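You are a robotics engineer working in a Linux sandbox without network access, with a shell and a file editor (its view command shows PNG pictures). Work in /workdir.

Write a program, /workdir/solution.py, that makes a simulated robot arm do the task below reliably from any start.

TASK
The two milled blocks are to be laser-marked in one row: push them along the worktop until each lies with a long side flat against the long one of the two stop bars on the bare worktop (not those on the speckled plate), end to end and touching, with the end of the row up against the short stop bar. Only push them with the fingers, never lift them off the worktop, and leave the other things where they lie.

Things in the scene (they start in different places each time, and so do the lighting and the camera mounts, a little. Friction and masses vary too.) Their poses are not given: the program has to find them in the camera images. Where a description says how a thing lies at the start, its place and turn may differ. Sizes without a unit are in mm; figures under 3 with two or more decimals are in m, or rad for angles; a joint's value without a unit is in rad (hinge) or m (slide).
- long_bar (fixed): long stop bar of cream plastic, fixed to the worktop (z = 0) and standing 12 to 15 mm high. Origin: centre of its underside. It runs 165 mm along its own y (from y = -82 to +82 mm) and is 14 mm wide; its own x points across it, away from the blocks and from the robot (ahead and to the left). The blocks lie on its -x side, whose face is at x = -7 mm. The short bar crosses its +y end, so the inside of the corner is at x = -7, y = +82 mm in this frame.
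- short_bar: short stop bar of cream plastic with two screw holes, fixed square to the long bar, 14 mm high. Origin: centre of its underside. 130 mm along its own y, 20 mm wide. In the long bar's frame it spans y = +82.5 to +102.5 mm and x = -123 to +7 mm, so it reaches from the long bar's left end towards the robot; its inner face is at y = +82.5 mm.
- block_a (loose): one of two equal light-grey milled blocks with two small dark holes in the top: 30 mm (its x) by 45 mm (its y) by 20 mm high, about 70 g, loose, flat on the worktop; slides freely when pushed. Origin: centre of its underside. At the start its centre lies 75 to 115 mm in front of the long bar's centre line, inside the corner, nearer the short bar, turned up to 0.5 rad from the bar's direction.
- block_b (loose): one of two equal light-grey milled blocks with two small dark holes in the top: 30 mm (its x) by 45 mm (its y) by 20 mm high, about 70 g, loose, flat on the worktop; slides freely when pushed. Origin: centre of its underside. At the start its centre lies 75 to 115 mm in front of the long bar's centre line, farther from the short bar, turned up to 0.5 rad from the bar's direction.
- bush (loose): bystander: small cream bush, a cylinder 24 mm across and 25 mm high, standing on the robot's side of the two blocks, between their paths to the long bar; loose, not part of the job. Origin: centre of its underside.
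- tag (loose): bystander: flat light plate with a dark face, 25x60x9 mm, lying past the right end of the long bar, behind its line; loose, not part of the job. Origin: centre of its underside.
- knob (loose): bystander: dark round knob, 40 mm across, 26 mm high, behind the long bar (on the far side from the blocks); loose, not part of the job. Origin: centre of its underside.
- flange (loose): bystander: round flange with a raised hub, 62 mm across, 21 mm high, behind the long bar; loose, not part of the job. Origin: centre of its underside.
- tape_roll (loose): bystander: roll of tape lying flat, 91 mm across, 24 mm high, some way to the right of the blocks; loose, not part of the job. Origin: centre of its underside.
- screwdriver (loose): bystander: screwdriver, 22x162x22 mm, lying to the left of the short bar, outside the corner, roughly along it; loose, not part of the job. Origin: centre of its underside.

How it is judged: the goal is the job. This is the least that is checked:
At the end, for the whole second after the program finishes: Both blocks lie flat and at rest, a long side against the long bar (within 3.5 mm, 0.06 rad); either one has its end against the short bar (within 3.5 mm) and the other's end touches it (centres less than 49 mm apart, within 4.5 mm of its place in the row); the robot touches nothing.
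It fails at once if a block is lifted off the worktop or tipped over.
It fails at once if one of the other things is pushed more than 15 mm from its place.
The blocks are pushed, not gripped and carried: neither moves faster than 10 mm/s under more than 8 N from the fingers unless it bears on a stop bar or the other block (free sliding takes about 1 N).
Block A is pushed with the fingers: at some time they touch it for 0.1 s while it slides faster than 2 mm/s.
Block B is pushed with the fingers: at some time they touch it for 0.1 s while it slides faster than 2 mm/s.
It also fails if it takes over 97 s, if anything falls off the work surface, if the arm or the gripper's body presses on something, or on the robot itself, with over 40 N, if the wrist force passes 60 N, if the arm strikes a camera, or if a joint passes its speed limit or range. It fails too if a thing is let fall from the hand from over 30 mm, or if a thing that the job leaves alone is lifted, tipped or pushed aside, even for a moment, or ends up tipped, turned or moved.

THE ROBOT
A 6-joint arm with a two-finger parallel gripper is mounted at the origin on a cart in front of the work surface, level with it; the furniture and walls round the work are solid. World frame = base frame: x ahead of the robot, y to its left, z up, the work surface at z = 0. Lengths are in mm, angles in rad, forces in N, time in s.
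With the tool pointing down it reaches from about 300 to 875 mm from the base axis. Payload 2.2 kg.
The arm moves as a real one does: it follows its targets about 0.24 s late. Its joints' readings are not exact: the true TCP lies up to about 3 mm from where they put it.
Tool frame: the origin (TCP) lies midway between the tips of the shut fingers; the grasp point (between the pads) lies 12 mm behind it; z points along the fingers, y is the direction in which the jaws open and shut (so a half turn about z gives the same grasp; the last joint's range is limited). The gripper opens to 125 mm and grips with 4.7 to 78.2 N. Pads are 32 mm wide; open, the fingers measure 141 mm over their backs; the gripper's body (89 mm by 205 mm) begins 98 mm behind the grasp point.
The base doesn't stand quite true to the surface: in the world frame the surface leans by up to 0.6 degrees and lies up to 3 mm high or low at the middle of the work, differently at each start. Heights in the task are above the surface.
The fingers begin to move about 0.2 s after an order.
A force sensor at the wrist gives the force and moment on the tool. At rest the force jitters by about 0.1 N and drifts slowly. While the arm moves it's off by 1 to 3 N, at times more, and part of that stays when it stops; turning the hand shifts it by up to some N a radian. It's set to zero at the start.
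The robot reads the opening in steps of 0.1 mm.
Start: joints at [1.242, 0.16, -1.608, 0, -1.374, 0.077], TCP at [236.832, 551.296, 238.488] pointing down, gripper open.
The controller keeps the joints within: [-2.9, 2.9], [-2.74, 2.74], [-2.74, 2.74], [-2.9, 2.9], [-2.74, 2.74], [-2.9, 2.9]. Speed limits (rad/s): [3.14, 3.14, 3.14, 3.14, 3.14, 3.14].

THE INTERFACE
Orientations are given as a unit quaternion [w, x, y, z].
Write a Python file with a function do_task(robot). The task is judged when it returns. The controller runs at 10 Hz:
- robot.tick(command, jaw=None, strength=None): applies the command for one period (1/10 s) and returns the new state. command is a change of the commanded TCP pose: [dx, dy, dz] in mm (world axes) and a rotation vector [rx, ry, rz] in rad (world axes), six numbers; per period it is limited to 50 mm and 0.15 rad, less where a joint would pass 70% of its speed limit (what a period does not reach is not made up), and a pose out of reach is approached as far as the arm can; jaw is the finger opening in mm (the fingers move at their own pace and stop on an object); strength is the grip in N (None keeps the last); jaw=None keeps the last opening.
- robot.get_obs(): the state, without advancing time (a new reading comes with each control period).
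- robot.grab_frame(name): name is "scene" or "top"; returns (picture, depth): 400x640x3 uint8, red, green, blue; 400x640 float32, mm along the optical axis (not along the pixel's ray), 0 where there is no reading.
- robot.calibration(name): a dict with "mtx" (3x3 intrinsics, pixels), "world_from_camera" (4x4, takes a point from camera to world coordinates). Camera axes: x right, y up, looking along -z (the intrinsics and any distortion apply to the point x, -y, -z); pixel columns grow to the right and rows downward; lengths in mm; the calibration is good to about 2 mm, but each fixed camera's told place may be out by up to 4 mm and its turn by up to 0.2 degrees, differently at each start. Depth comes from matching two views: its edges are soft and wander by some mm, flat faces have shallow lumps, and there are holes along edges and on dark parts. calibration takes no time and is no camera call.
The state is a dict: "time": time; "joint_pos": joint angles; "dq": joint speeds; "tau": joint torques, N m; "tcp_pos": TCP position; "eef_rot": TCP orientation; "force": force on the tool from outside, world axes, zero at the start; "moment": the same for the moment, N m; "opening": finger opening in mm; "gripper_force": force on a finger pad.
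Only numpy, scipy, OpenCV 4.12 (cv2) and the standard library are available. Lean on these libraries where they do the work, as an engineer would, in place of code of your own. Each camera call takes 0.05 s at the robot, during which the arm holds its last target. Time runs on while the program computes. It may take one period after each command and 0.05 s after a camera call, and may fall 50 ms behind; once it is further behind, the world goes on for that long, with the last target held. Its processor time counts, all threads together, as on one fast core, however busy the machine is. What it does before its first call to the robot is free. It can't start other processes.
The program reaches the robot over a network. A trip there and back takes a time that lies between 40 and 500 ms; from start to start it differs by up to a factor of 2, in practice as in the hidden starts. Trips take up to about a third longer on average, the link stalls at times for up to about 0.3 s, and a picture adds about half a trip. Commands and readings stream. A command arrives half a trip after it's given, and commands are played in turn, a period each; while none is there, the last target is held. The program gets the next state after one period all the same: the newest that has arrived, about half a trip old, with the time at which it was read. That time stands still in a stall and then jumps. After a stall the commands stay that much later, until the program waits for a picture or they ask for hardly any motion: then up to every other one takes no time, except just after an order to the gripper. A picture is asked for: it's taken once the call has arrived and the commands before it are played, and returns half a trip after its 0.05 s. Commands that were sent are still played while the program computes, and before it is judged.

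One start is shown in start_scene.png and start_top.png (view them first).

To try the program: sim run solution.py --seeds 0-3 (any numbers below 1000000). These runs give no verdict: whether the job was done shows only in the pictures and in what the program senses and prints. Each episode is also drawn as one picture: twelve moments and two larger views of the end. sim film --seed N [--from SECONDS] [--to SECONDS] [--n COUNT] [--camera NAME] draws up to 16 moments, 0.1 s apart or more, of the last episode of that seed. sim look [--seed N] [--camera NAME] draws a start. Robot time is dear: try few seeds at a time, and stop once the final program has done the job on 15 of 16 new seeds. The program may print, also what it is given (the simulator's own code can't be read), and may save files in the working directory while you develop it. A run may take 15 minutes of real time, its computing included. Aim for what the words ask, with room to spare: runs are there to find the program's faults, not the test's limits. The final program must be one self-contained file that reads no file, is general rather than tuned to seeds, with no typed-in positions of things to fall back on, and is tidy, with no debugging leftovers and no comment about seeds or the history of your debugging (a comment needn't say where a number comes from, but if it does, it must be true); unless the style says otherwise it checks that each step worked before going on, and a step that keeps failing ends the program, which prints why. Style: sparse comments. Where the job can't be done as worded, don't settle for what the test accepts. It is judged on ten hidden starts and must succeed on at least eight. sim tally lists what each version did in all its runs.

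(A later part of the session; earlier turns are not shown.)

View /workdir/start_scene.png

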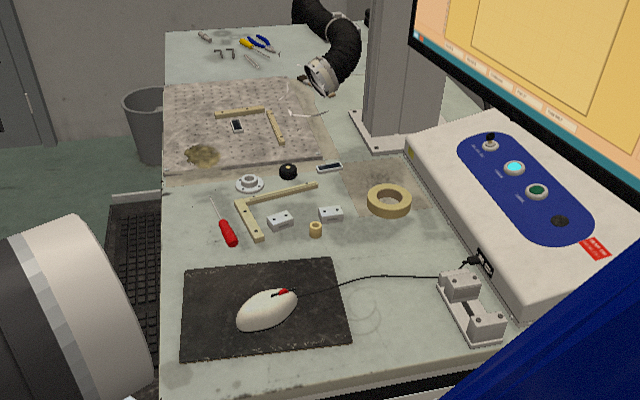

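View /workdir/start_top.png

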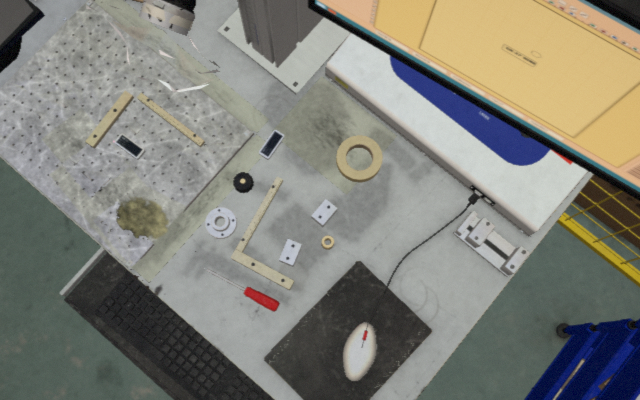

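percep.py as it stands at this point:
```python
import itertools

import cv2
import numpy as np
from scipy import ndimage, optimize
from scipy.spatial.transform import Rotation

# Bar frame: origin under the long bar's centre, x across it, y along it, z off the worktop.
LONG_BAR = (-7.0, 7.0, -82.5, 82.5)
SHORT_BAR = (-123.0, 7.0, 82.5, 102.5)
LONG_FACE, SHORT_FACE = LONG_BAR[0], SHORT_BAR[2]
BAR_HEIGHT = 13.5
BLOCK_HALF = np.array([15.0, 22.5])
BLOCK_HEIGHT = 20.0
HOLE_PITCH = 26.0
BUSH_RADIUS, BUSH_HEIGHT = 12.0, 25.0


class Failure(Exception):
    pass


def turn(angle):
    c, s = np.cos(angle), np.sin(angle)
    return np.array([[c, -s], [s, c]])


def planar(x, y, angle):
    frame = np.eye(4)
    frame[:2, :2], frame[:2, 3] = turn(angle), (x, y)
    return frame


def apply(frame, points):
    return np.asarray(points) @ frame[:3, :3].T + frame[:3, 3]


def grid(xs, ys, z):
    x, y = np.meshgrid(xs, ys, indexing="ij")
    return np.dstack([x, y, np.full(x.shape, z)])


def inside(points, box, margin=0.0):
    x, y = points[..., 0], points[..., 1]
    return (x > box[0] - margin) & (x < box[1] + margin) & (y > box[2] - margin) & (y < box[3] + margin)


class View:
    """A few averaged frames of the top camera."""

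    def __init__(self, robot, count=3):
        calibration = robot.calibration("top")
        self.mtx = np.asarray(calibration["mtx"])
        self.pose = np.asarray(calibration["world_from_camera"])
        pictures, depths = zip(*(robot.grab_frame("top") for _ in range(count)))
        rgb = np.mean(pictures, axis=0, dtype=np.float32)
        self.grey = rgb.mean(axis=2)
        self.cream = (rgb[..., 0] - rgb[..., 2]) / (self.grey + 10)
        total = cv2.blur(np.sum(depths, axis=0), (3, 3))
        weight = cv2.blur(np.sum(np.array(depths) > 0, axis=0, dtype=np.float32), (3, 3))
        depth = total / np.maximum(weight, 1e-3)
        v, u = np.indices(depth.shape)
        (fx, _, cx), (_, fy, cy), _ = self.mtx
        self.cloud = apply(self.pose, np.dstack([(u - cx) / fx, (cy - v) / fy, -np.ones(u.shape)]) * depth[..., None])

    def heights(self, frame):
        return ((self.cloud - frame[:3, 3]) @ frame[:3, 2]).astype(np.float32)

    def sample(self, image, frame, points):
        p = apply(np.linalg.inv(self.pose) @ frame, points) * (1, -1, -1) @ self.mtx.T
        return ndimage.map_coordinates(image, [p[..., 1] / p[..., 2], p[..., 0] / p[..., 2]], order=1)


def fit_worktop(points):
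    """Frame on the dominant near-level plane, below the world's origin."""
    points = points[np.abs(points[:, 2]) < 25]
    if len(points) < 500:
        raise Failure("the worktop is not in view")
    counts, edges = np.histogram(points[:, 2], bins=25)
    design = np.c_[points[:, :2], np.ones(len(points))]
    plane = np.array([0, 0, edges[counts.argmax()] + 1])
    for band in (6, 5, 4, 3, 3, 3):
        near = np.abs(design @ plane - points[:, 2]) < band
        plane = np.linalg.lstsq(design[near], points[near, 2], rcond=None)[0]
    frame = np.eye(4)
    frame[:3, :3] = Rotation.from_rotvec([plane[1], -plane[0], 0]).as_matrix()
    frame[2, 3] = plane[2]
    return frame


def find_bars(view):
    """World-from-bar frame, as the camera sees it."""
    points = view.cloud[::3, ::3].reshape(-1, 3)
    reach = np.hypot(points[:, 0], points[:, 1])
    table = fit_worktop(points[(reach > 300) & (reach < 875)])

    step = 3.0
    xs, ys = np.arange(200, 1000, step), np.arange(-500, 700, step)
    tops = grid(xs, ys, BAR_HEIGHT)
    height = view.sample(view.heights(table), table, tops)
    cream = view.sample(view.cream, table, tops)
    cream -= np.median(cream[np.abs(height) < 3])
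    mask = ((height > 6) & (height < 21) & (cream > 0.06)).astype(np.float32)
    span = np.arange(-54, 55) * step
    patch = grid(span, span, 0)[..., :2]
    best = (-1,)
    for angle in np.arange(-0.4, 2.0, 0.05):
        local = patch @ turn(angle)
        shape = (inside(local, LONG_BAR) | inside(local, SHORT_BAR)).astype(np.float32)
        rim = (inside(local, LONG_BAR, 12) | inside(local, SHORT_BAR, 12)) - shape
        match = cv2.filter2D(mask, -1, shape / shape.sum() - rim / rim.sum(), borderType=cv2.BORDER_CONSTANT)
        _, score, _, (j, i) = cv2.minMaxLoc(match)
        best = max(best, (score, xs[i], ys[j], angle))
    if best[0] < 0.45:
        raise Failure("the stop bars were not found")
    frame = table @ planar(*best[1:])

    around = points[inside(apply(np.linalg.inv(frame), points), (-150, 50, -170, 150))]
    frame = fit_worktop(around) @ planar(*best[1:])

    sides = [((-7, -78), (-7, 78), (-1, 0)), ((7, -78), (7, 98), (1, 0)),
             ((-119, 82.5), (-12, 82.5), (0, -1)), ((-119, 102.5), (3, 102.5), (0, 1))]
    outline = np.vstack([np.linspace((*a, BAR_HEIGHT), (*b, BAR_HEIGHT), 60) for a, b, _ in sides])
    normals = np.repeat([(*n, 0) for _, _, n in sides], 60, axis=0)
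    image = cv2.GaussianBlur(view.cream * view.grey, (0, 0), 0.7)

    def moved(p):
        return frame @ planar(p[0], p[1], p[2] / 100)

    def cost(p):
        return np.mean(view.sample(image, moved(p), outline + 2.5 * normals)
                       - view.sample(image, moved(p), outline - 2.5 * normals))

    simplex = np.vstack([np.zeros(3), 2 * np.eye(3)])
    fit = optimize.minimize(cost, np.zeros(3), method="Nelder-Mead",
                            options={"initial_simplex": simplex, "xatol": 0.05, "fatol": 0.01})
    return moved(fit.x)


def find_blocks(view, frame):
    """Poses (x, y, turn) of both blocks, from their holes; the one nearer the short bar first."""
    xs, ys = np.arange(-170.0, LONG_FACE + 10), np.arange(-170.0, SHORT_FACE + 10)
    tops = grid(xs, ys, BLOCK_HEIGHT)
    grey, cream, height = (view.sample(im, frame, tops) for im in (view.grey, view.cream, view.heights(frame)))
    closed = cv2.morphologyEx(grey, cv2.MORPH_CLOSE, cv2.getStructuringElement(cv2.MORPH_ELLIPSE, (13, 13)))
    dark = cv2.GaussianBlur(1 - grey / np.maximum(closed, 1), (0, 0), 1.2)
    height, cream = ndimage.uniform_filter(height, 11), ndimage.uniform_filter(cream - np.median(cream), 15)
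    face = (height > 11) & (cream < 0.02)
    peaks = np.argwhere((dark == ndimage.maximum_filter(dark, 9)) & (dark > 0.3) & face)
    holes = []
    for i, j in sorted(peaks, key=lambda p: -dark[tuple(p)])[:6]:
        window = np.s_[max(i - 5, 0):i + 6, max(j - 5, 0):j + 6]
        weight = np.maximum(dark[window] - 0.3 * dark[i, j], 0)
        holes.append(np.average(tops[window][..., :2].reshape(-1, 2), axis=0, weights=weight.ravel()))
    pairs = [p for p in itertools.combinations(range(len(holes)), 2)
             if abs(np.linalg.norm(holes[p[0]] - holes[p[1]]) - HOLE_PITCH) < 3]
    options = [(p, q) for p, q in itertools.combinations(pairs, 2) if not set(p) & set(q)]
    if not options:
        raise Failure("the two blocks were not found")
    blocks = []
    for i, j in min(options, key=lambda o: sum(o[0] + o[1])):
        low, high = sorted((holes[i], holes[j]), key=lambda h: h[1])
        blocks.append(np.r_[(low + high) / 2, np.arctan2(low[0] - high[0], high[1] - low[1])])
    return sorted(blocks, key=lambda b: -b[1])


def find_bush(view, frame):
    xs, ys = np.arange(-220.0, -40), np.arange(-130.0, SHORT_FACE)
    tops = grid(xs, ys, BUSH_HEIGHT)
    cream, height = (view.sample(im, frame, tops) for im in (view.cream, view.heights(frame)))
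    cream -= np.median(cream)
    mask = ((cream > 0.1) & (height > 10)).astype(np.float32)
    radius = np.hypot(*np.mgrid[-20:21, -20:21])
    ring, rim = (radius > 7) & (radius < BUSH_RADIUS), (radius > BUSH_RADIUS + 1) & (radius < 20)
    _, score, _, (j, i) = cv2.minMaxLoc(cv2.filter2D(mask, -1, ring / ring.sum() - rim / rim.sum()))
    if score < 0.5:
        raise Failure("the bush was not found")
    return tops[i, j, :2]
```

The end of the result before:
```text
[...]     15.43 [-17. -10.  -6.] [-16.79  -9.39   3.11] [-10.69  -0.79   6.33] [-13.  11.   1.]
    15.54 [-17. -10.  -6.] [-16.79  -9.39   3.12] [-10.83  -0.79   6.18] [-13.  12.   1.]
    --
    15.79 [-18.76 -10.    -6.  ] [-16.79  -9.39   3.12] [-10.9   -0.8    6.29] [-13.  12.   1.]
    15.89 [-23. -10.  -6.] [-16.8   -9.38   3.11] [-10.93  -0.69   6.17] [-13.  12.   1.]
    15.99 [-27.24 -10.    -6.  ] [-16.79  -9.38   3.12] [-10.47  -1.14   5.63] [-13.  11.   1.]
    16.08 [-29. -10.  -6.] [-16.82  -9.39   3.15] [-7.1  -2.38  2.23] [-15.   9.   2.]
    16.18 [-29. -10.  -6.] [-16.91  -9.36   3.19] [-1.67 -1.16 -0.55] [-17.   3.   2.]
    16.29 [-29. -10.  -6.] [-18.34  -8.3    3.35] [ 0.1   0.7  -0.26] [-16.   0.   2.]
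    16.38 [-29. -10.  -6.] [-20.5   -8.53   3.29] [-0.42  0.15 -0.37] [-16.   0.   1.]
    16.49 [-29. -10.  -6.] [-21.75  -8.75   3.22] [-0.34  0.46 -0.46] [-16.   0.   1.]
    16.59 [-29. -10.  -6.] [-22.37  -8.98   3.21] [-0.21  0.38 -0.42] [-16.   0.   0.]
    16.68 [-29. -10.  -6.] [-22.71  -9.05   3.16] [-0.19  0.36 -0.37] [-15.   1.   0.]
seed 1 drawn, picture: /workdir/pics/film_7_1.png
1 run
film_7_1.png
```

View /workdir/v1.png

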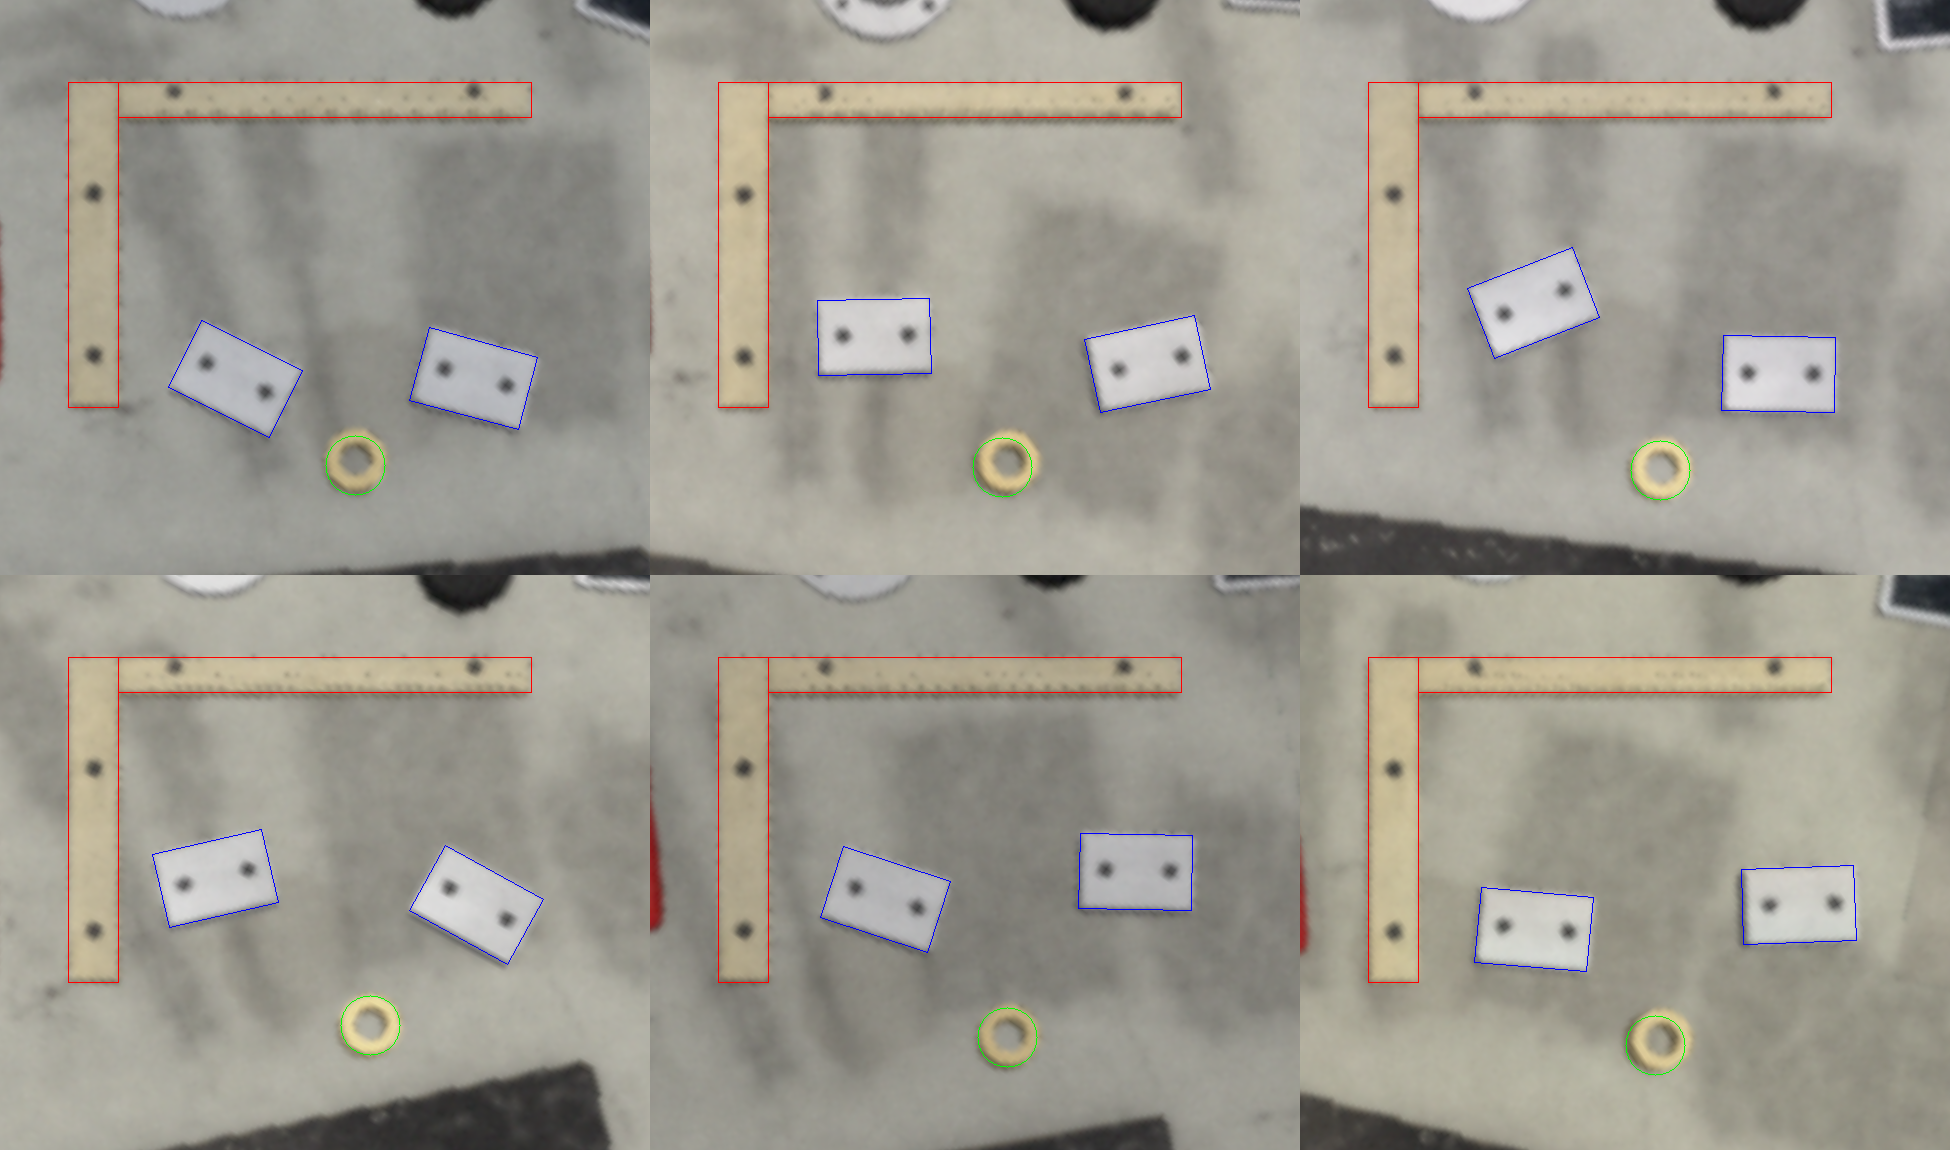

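```bash
cd /workdir; python3 - <<'E'
import pickle,cv2,numpy as np
p,F,c,o=pickle.load(open('data/exp.pkl','rb'))
a=[cv2.resize(p[i][0][100:240,210:330,::-1],None,fx=6,fy=6,interpolation=cv2.INTER_CUBIC) for i in (0,2)]
cv2.imwrite('v2.png',np.hstack(a+[cv2.resize(p[1][0][:,100:400,::-1],(630,840))]))
E
sim look --seed 1 --camera foo
```

View /workdir/v2.png

View /workdir/pics/film_7_1.png

```text
refused: cameras: scene, top
```

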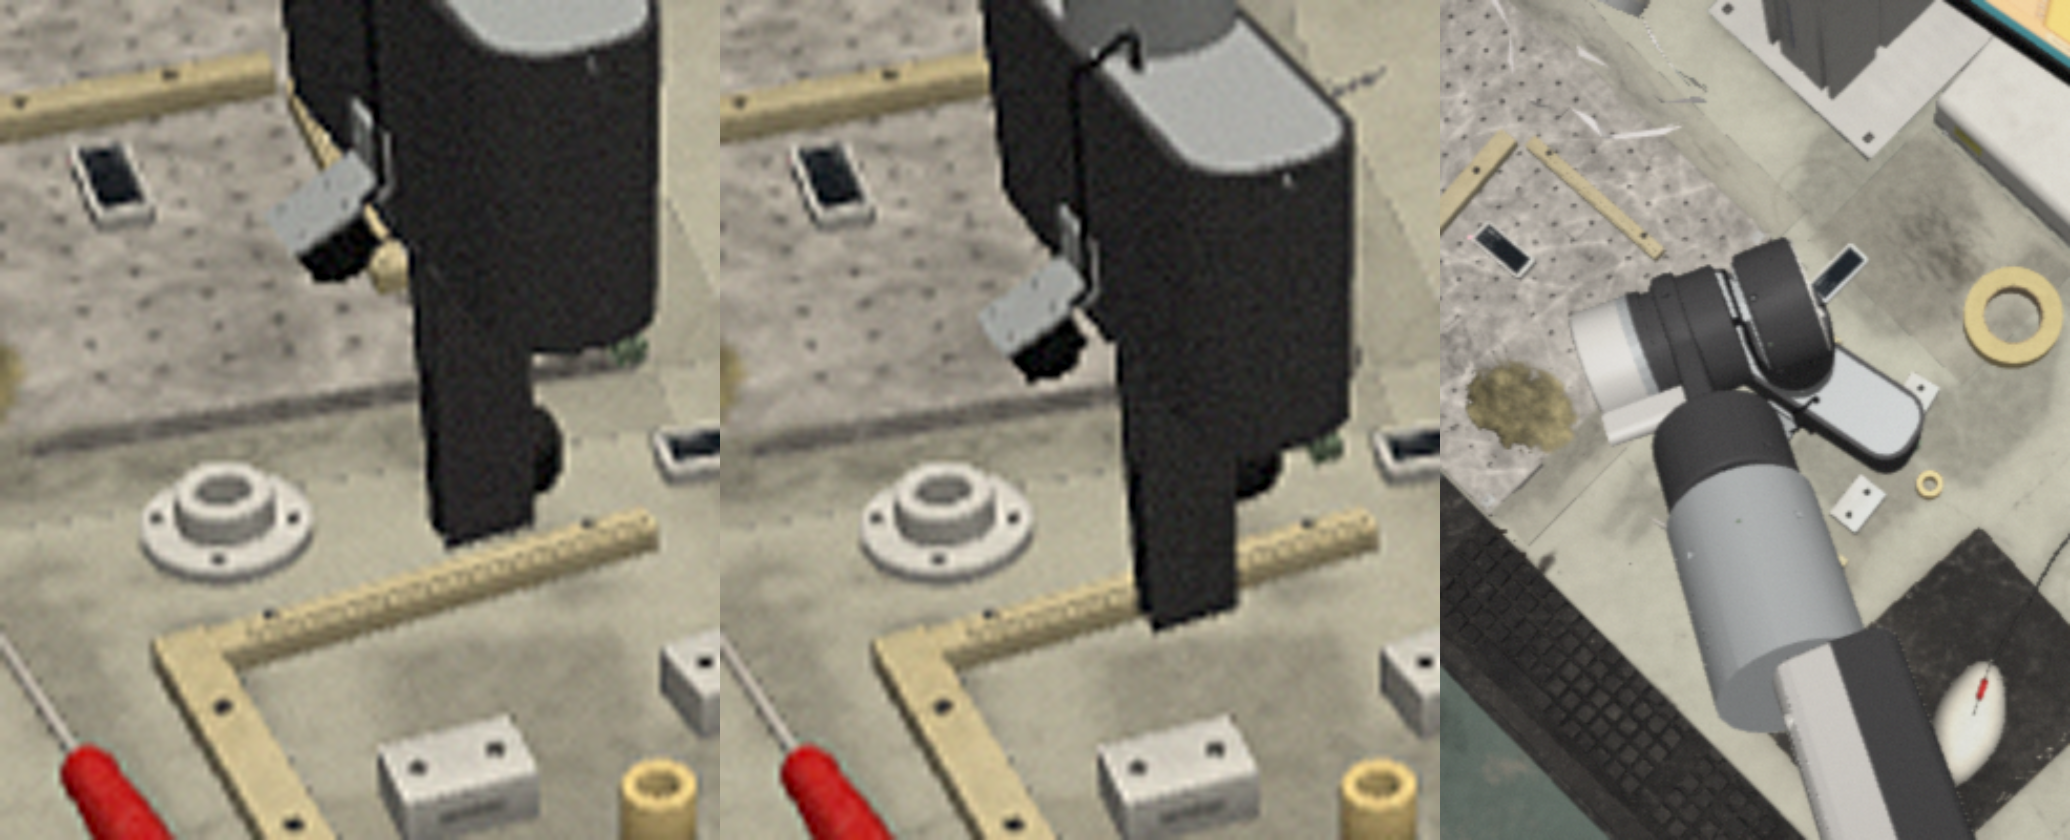

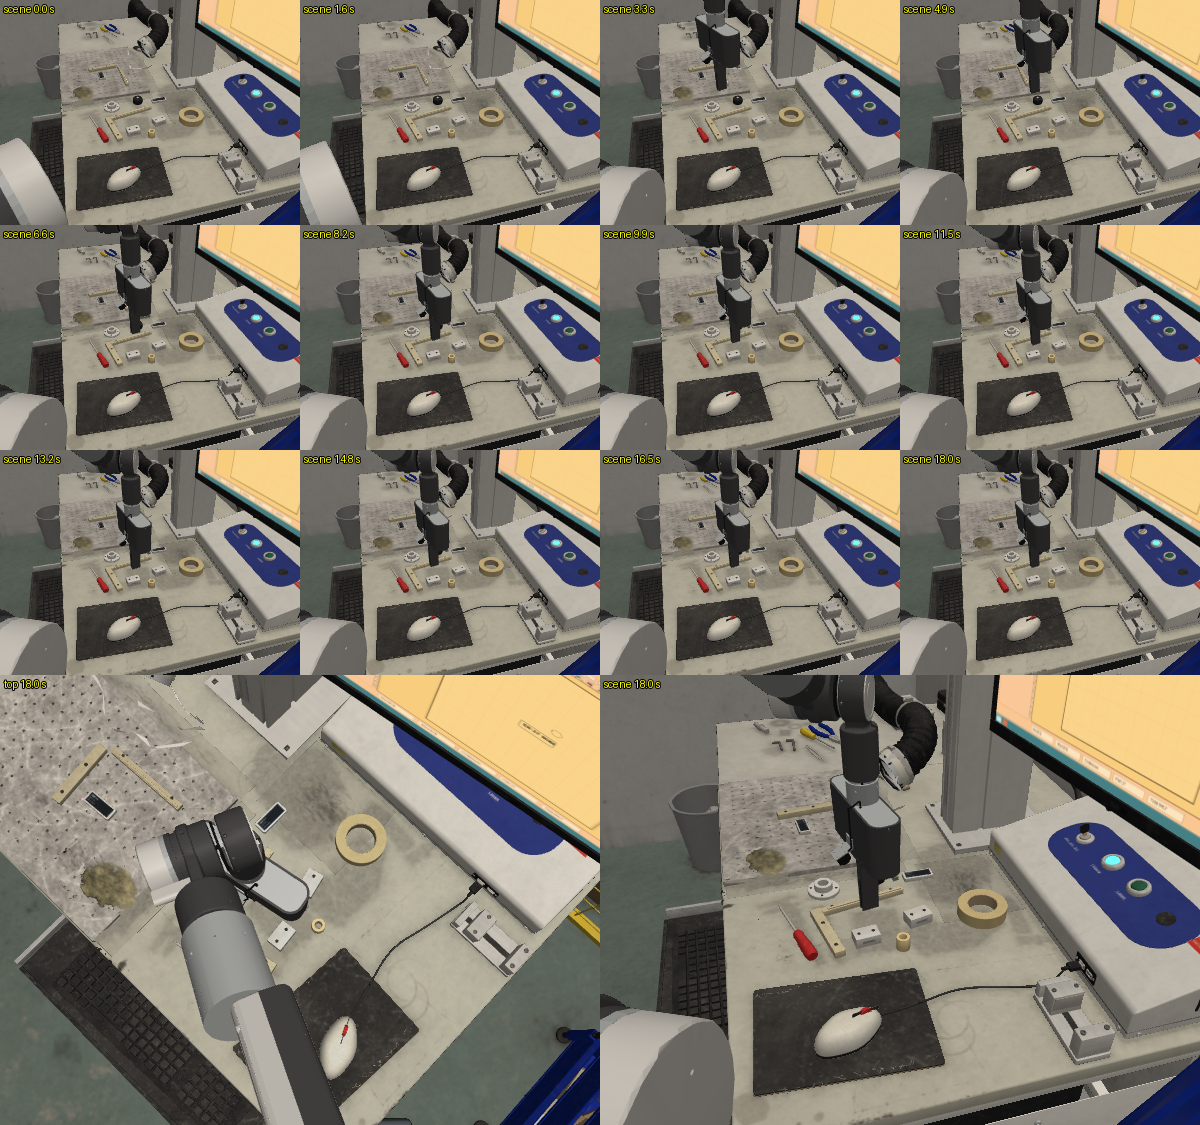

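```bash
cd /workdir; cat > arm.py <<'E'


class Arm:
    """Moves the shut fingers; positions and forces are in the bar frame."""

    def __init__(self, robot, frame):
        self.robot, self.frame = robot, frame.copy()
        self.axes = self.frame[:3, :3]
        self.state = robot.get_obs()
        self.target = self.tip

    @property
    def tip(self):
        return (self.state["tcp_pos"] - self.frame[:3, 3]) @ self.axes

    @property
    def force(self):
        return self.state["force"] @ self.axes

    @property
    def attitude(self):
        return Rotation.from_quat(np.roll(self.state["eef_rot"], -1))

    def step(self, shift=(0, 0, 0), spin=(0, 0, 0)):
        self.state = self.robot.tick(np.r_[self.axes @ shift, spin], jaw=0, strength=60)
        self.target = self.target + shift
E
cat percep.py arm.py > exp.py; cat >> exp.py <<'E'
def do_task(robot):
    np.set_printoptions(precision=2,suppress=True,linewidth=200)
    v=View(robot); F=find_bars(v); print(find_blocks(v,F))
    a=Arm(robot,F)
    goalR=Rotation.from_matrix(a.axes@np.array([[0,-1,0],[-1,0,0],[0,0,-1.]]))
    def go(p,n,rot=False,w=3):
        rv=(goalR*a.attitude.inv()).as_rotvec()*rot
        d=p-a.target; s=np.diff((1-np.cos(np.linspace(0,np.pi,n+1)))/2)
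        for k in s: a.step(d*k,rv*k)
        for i in range(w): a.step()
    go([-38,0,70],24,True,12); a.target=a.tip
    go([-38,0,14],8,True,5)
    def probe(d,th=3,mx=50):
        d=np.array(d,float); f0=a.force; u=d/np.linalg.norm(d)
        for i in range(mx):
            a.step(d)
            if -(a.force-f0)@u>th: break
        p,f=a.tip,a.force-f0
        for i in range(3): a.step()
        print('%.1f'%a.state['time'],p,f,'then',a.tip,a.force-f0,a.state['opening'],a.state['moment']@a.axes)
        return p
    z=probe([0,0,-.7])[2]
    for h in (2,5,8,10.5):
        go([-26,0,z+h],4,w=4); probe([1,0,0])
    go([-35,55,z+10],8)
    for h in (2,6,10):
        go([-35,55,z+h],4,w=4); probe([0,1,0])
    go([-35,55,z+30],4)
E
sim run exp.py --seeds 2
```

```text
seed 2: ran (30.37 s, 0.14 s of it while the program computed)
  peaks (forces smoothed over 0.04 s; joint_speed as a share of its limit): {'wrist_N': 19.55, 'joint_speed': 0.2}
  printed:
    [array([-94.72,  40.28,   0.02]), array([-105.7 ,  -69.09,    0.21])]
    8.7 [-37.91  -0.27  -4.01] [-1.14  1.06  6.99] then [-37.9   -0.27  -4.06] [-2.94  2.88 15.58] 0.393 [ 0.7   0.85 -0.02]
    11.1 [-17.75   0.11  -2.12] [-3.84 -0.6   3.04] then [-17.71   0.11  -2.11] [-8.49 -0.44  6.78] 0.393 [-0.11  2.24  0.07]
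    13.5 [-17.58   0.04   0.88] [-4.06 -0.82  2.19] then [-17.52   0.06   0.88] [-8.74 -1.03  6.03] 0.393 [-0.28  2.23  0.06]
    15.9 [-17.4   -0.06   3.91] [-3.41 -0.22  2.36] then [-17.34  -0.05   3.89] [-8.2  -0.09  6.14] 0.393 [-0.13  2.12  0.06]
    18.5 [-17.13   0.02   6.37] [-5.02 -0.76  3.49] then [-17.04   0.05   6.31] [-9.67 -0.96  7.04] 0.393 [-0.38  2.65  0.05]
    22.5 [-34.96  68.46  -1.91] [-0.26 -4.53 -1.93] then [-34.93  68.52  -1.83] [-0.72 -9.86 -4.41] 0.393 [-2.62  0.2   0.05]
    25.4 [-34.95  68.5    2.08] [-0.45 -4.67 -2.  ] then [-34.92  68.58   2.18] [ -0.79 -10.14  -4.59] 0.393 [-2.69  0.25  0.05]
    28.3 [-34.97  68.58   6.1 ] [-0.18 -4.08 -1.48] then [-34.95  68.7    6.21] [-0.56 -9.48 -3.84] 0.393 [-2.57  0.23  0.04]
seed 2 drawn, picture: /workdir/pics/film_8_2.png
1 run
```

```bash
cd /workdir; cat > motion.py <<'E'


class Arm:
    """Moves the shut fingers; positions and forces are in the bar frame."""

    def __init__(self, robot, frame):
        self.robot = robot
        self.origin, self.axes = frame[:3, 3].copy(), frame[:3, :3]
        self.state = robot.get_obs()
        self.target = self.tip

    @property
    def tip(self):
        return (self.state["tcp_pos"] - self.origin) @ self.axes

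    @property
    def force(self):
        return self.state["force"] @ self.axes

    def step(self, shift=(0, 0, 0), spin=(0, 0, 0)):
        self.state = self.robot.tick(np.r_[self.axes @ shift, spin], jaw=0, strength=60)
        self.target = self.target + shift

    def rebase(self, axis, error):
        """Takes a measured error out of one coordinate."""
        self.origin += error * self.axes[:, axis]
        self.target[axis] -= error

    def sweep(self, goal, speed, attitude=None):
        shift, spin = goal - self.target, np.zeros(3)
        if attitude is not None:
            spin = (attitude * Rotation.from_quat(np.roll(self.state["eef_rot"], -1)).inv()).as_rotvec()
        seconds = max(np.linalg.norm(shift) / speed, np.linalg.norm(spin) / TURN_SPEED, 0.3)
        for share in np.diff(-np.cos(np.linspace(0, np.pi, int(np.ceil(seconds / PERIOD)) + 1))) / 2:
            self.step(share * shift, share * spin)

    def settle(self):
        """Waits for rest and takes the reading as the commanded place."""
        recent = []
        for _ in range(50):
            self.step()
            recent.append((self.state["time"], self.tip))
            earlier = [tip for time, tip in recent if time < self.state["time"] - 0.35]
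            if earlier and np.linalg.norm(self.tip - earlier[-1]) < 0.5:
                self.target = self.tip
                return
        raise Failure("the arm does not come to rest")

    def move(self, goal, speed=HOP_SPEED, within=2.0):
        self.sweep(goal, speed)
        for _ in range(40):
            if np.linalg.norm(self.tip - self.target) < within:
                return
            self.step()
        raise Failure("the arm does not reach its target")

    def rise(self):
        self.move((*self.target[:2], max(HOP_HEIGHT, self.target[2])), within=12)

    def land(self, x, y, z):
        self.rise()
        far = np.linalg.norm(self.target[:2] - (x, y)) > 200
        self.move((x, y, HOP_HEIGHT), TRAVEL_SPEED if far else HOP_SPEED, within=4)
        self.move((x, y, z), HOP_SPEED / 2)

    def advance(self, goal, speed, limit):
        """Runs straight towards goal; returns the tip's place if a force above limit stops it."""
        length = np.linalg.norm(goal - self.target)
        way = (goal - self.target) / length
        zero, before = self.force, (self.state["time"], self.tip)
        for _ in range(int(3 * length / speed / PERIOD) + 30):
            # The cap on the lead keeps a stalled link from winding up force.
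            lead, left = (self.target - self.tip) @ way, (goal - self.target) @ way
            if left < 0.01 and lead < 1.5:
                return None
            self.step(way * np.clip(min(left, 2 + 0.5 * speed - lead), 0, speed * PERIOD))
            elapsed = self.state["time"] - before[0]
            stuck = elapsed > 0 and (self.tip - before[1]) @ way < 0.4 * speed * elapsed
            before = (self.state["time"], self.tip)
            resistance = (zero - self.force) @ way
            if resistance > 3 * limit or (resistance > limit and stuck):
                LOG('  stop',self.state['time'],self.tip,self.force-zero,lead)
                return self.tip
        return self.tip

    def touch(self, way, reach):
        """Creeps until blocked and draws back; returns where that was, or None."""
        contact = self.advance(self.target + reach * np.array(way), CREEP_SPEED, TOUCH_FORCE)
        self.draw_back(way, self.tip)
        return contact

    def draw_back(self, way, place):
        axis = np.argmax(np.abs(way))
        self.move(place - BACK_OFF * np.sign(way[axis]) * np.eye(3)[axis], within=BACK_OFF - 1.5)


def corners(block):
    return block[:2] + (BLOCK_HALF * [(1, 1), (1, -1), (-1, -1), (-1, 1)]) @ turn(block[2]).T


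def pushing_attitude(frame):
    """Finger backs facing the long bar, leaning so that the tips lead and push low on the blocks."""
    upright = np.array([[0, -1, 0], [-1, 0, 0], [0, 0, -1]])
    return Rotation.from_matrix(frame[:3, :3]) * Rotation.from_rotvec(LEAN) * Rotation.from_matrix(upright)


def calibrate(arm, blocks):
    """Touches the worktop and both bars to take out the errors of camera and arm."""
    front = max(corners(block)[:, 0].max() for block in blocks)
    arm.land(max((front + LONG_FACE) / 2, LONG_FACE - FINGER_HALF[0] - 14), SHORT_FACE - FINGER_HALF[1] - 14, 12)
    for name, axis, sign, expected in (("worktop", 2, -1, 0.0),
                                       ("long bar", 0, 1, LONG_FACE - FINGER_HALF[0]),
                                       ("short bar", 1, 1, SHORT_FACE - FINGER_HALF[1])):
        contact = arm.touch(sign * np.eye(3)[axis], abs(expected - arm.target[axis]) + MAX_ERROR + 3)
        if contact is None or abs(contact[axis] - expected) > MAX_ERROR:
            raise Failure(f"the {name} is not where the camera saw it")
        LOG(name,contact[axis]-expected)
        arm.rebase(axis, contact[axis] - expected)


def push(arm, end, way):
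    """Pushes to the place where the stop should be felt; tells whether it was felt there."""
    way = np.array(way)
    axis = np.argmax(way)
    contact = arm.advance(end - 2.5 * way, PUSH_SPEED, JAM_FORCE)
    if contact is None:
        contact = arm.touch(way, 10)
    else:
        arm.draw_back(way, contact)
    LOG('push',None if contact is None else contact-end)
    return contact is not None and abs(contact[axis] - end[axis]) < 2.5


def push_to_long_bar(arm, block, bush):
    """Returns the line (y) along which the block was pushed, or None if it did not seat."""
    if abs(block[2]) > 0.75:
        raise Failure("a block is turned too far to be squared up by pushing")
    x = corners(block)[:, 0].min() - FINGER_HALF[0] - 6
    # A skewed block swings about its rear corner, so aim where its middle will end up.
    y = min(block[1] - 10 * block[2], SHORT_FACE - FINGER_HALF[1] - 4)
    if x - FINGER_HALF[0] < bush[0] + BUSH_RADIUS + 2 * BUSH_MARGIN:
        side = np.sign(block[1] - bush[1])
        y = bush[1] + side * max(side * (y - bush[1]), BUSH_RADIUS + FINGER_HALF[1] + BUSH_MARGIN)
    if abs(y - block[1]) > FINGER_HALF[1] - 4:
        raise Failure("there is no room for the fingers behind a block")
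    arm.land(x, y, PUSH_HEIGHT)
    end = np.array([LONG_FACE - 2 * BLOCK_HALF[0] - FINGER_HALF[0], y, PUSH_HEIGHT])
    return y if push(arm, end, (1, 0, 0)) else None


def close_row(arm, tail):
    """Pushes the row from its tail (y) to the short bar, bearing a little towards the long bar and down."""
    x = LONG_FACE - BLOCK_HALF[0]
    arm.land(x - 3, tail - FINGER_HALF[1] - 6, PUSH_HEIGHT + 2)
    end = np.array([x + 1, SHORT_FACE - 4 * BLOCK_HALF[1] - FINGER_HALF[1], PUSH_HEIGHT])
    return push(arm, end, (0.15, 1, -0.3))


def on_long_bar(block):
    return abs(LONG_FACE - BLOCK_HALF[0] - block[0]) < GAP_TOLERANCE and abs(block[2]) < TURN_TOLERANCE


def in_row(blocks):
    first, second = blocks
    gaps = SHORT_FACE - BLOCK_HALF[1] - first[1], first[1] - second[1] - 2 * BLOCK_HALF[1]
    return all(map(on_long_bar, blocks)) and max(gaps) < GAP_TOLERANCE


def arrange(arm, blocks, bush):
    """One round of pushes; stops at the first that does not seat."""
    tail = corners(blocks[1])[:, 1].min()
    for block in blocks:
        if not on_long_bar(block):
            line = push_to_long_bar(arm, block, bush)
            if line is None:
                return False
            tail = min(tail, line - FINGER_HALF[1] - BLOCK_HALF[1]) if block is blocks[1] else tail
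    return close_row(arm, tail)


def retry(find):
    for attempts_left in (2, 1, 0):
        try:
            return find()
        except Failure:
            if not attempts_left:
                raise


def survey(robot):
    view = View(robot)
    frame = find_bars(view)
    return frame, find_blocks(view, frame), find_bush(view, frame)


def run(robot):
    frame, blocks, bush = retry(lambda: survey(robot))
    LOG(blocks,bush,np.arctan2(frame[1,0],frame[0,0]))
    arm = Arm(robot, frame)
    lookout = arm.target.copy()
    above_corner = (LONG_FACE - 22, SHORT_FACE - 30, TRAVEL_HEIGHT)
    try:
        arm.sweep(above_corner, TRAVEL_SPEED, pushing_attitude(frame))
        arm.settle()
        calibrate(arm, blocks)
        while True:
            if not arrange(arm, blocks, bush):
                print("A push did not end where expected; looking again.")
            arm.rise()
            arm.sweep((*arm.target[:2], TRAVEL_HEIGHT), TRAVEL_SPEED)
            arm.move(lookout, TRAVEL_SPEED, within=30)
            blocks = retry(lambda: find_blocks(View(robot), frame))
            LOG('RESULT',arm.state['time'],blocks[0]-(-22,60,0),blocks[1]-(-22,15,0),find_bush(View(robot,1),frame)-bush)
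            if in_row(blocks):
                return
            if arm.state["time"] > LAST_ROUND_START:
                raise Failure("the blocks are not in a row and there is no time for another round")
            arm.sweep(above_corner, TRAVEL_SPEED)
    except Failure:
        arm.sweep((*arm.target[:2], max(arm.target[2], HOP_HEIGHT)), HOP_SPEED)
        raise


def do_task(robot):
    try:
        run(robot)
        print("Both blocks lie in a row in the corner.")
    except Failure as failure:
        print(f"Stopped: {failure}.")
E
python3 - <<'E'
s=open('percep.py').read()
s=s.replace('''BUSH_RADIUS, BUSH_HEIGHT = 12.0, 25.0
''','''BUSH_RADIUS, BUSH_HEIGHT = 12.0, 25.0
BUSH_MARGIN = 10.0
FINGER_HALF = (8.0, 16.0)
LEAN = (0.05, -0.13, 0.0)

PERIOD = 0.1
TRAVEL_SPEED, HOP_SPEED, PUSH_SPEED, CREEP_SPEED, TURN_SPEED = 220.0, 100.0, 25.0, 6.0, 0.9
TRAVEL_HEIGHT, HOP_HEIGHT, PUSH_HEIGHT, BACK_OFF = 100.0, 48.0, 6.0, 5.0
TOUCH_FORCE, JAM_FORCE = 2.5, 4.0
MAX_ERROR = 12.0
GAP_TOLERANCE, TURN_TOLERANCE = 1.5, 0.03
LAST_ROUND_START = 64.0
np.set_printoptions(precision=3,suppress=True,linewidth=200); LOG=print
''')
open('dev.py','w').write(s+open('motion.py').read())
E
sim run dev.py --seeds 0,5
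```

```text
seed 0: ran (49.19 s, 0.15 s of it while the program computed)
  peaks (forces smoothed over 0.04 s; joint_speed as a share of its limit): {'wrist_N': 12.67, 'joint_speed': 0.26}
  printed:
    [array([-81.399,  43.748,   0.228]), array([-91.986, -60.616,  -0.503])] [-140.  -18.] 0.505098376724913
      stop 9.7333 [-28.931  52.5    -5.402] [-1.341  0.265  3.973] 1.8522927041398223
    worktop -5.4019825110720845
      stop 13.0333 [-16.139  52.484   4.88 ] [-3.652  0.043  3.729] 2.849249184547455
    long bar -1.1385145900364186
      stop 16.7333 [-19.975  67.804   4.918] [ 0.196 -3.457 -0.376] 2.7380807703363956
    short bar 1.303816701554254
      stop 24.9333 [-45.037  41.378   5.932] [-2.97   0.046  3.225] 3.004496255611123
    push [-0.037 -0.086 -0.068]
      stop 34.2333 [-44.699 -56.087   5.929] [-3.214 -0.403  2.858] 2.6549515483894197
    push [ 0.301 -0.087 -0.071]
      stop 42.9333 [-20.743 -23.539   6.228] [-1.218 -2.979  2.456] 2.8706783492109498
    push [ 0.257 -0.039  0.228]
    RESULT 47.2333 [ 0.511 -0.019 -0.007] [0.723 0.245 0.012] [-1. -1.]
    Both blocks lie in a row in the corner.
seed 5: ran (50.1 s, 0.13 s of it while the program computed)
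  peaks (forces smoothed over 0.04 s; joint_speed as a share of its limit): {'wrist_N': 12.64, 'joint_speed': 0.25}
  printed:
    [array([-111.629,   35.76 ,   -0.458]), array([-111.452,  -59.527,   -0.266])] [-146.  -12.] 0.6383992680765908
      stop 9.1333 [-28.917  52.583  -2.397] [-1.53   0.628  5.477] 1.8951913043703406
    worktop -2.397353942421749
      stop 12.725 [-13.773  52.585   4.815] [-2.912 -0.134  1.866] 2.2932359145119605
    long bar 1.2270023608254927
      stop 16.225 [-19.979  66.78    4.86 ] [-0.449 -4.006 -0.599] 2.6587657095157198
    short bar 0.2800493147191361
      stop 25.8333 [-44.929  40.298   5.743] [-4.207 -0.455  3.098] 2.868469794244774
    push [ 0.071 -0.047 -0.257]
      stop 35.3333 [-44.516 -56.925   5.881] [-3.211 -0.62   2.374] 2.4606493172788007
    push [ 0.484 -0.058 -0.119]
      stop 43.9333 [-20.852 -23.55    6.054] [-1.431 -3.165  2.611] 2.855365992782849
    push [ 0.148 -0.05   0.054]
    RESULT 48.1333 [ 0.84   0.35  -0.006] [1.086 0.505 0.001] [1. 0.]
    Both blocks lie in a row in the corner.
seed 0 drawn, picture: /workdir/pics/film_10_0.png
seed 5 drawn, picture: /workdir/pics/film_10_5.png
2 run
```

```bash
cd /workdir; sim film --seed 5 --from 19 --to 45 --n 16 --camera scene
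```

View /workdir/pics/film_10_5.png

```text
picture: /workdir/pics/part_0_5.png
```

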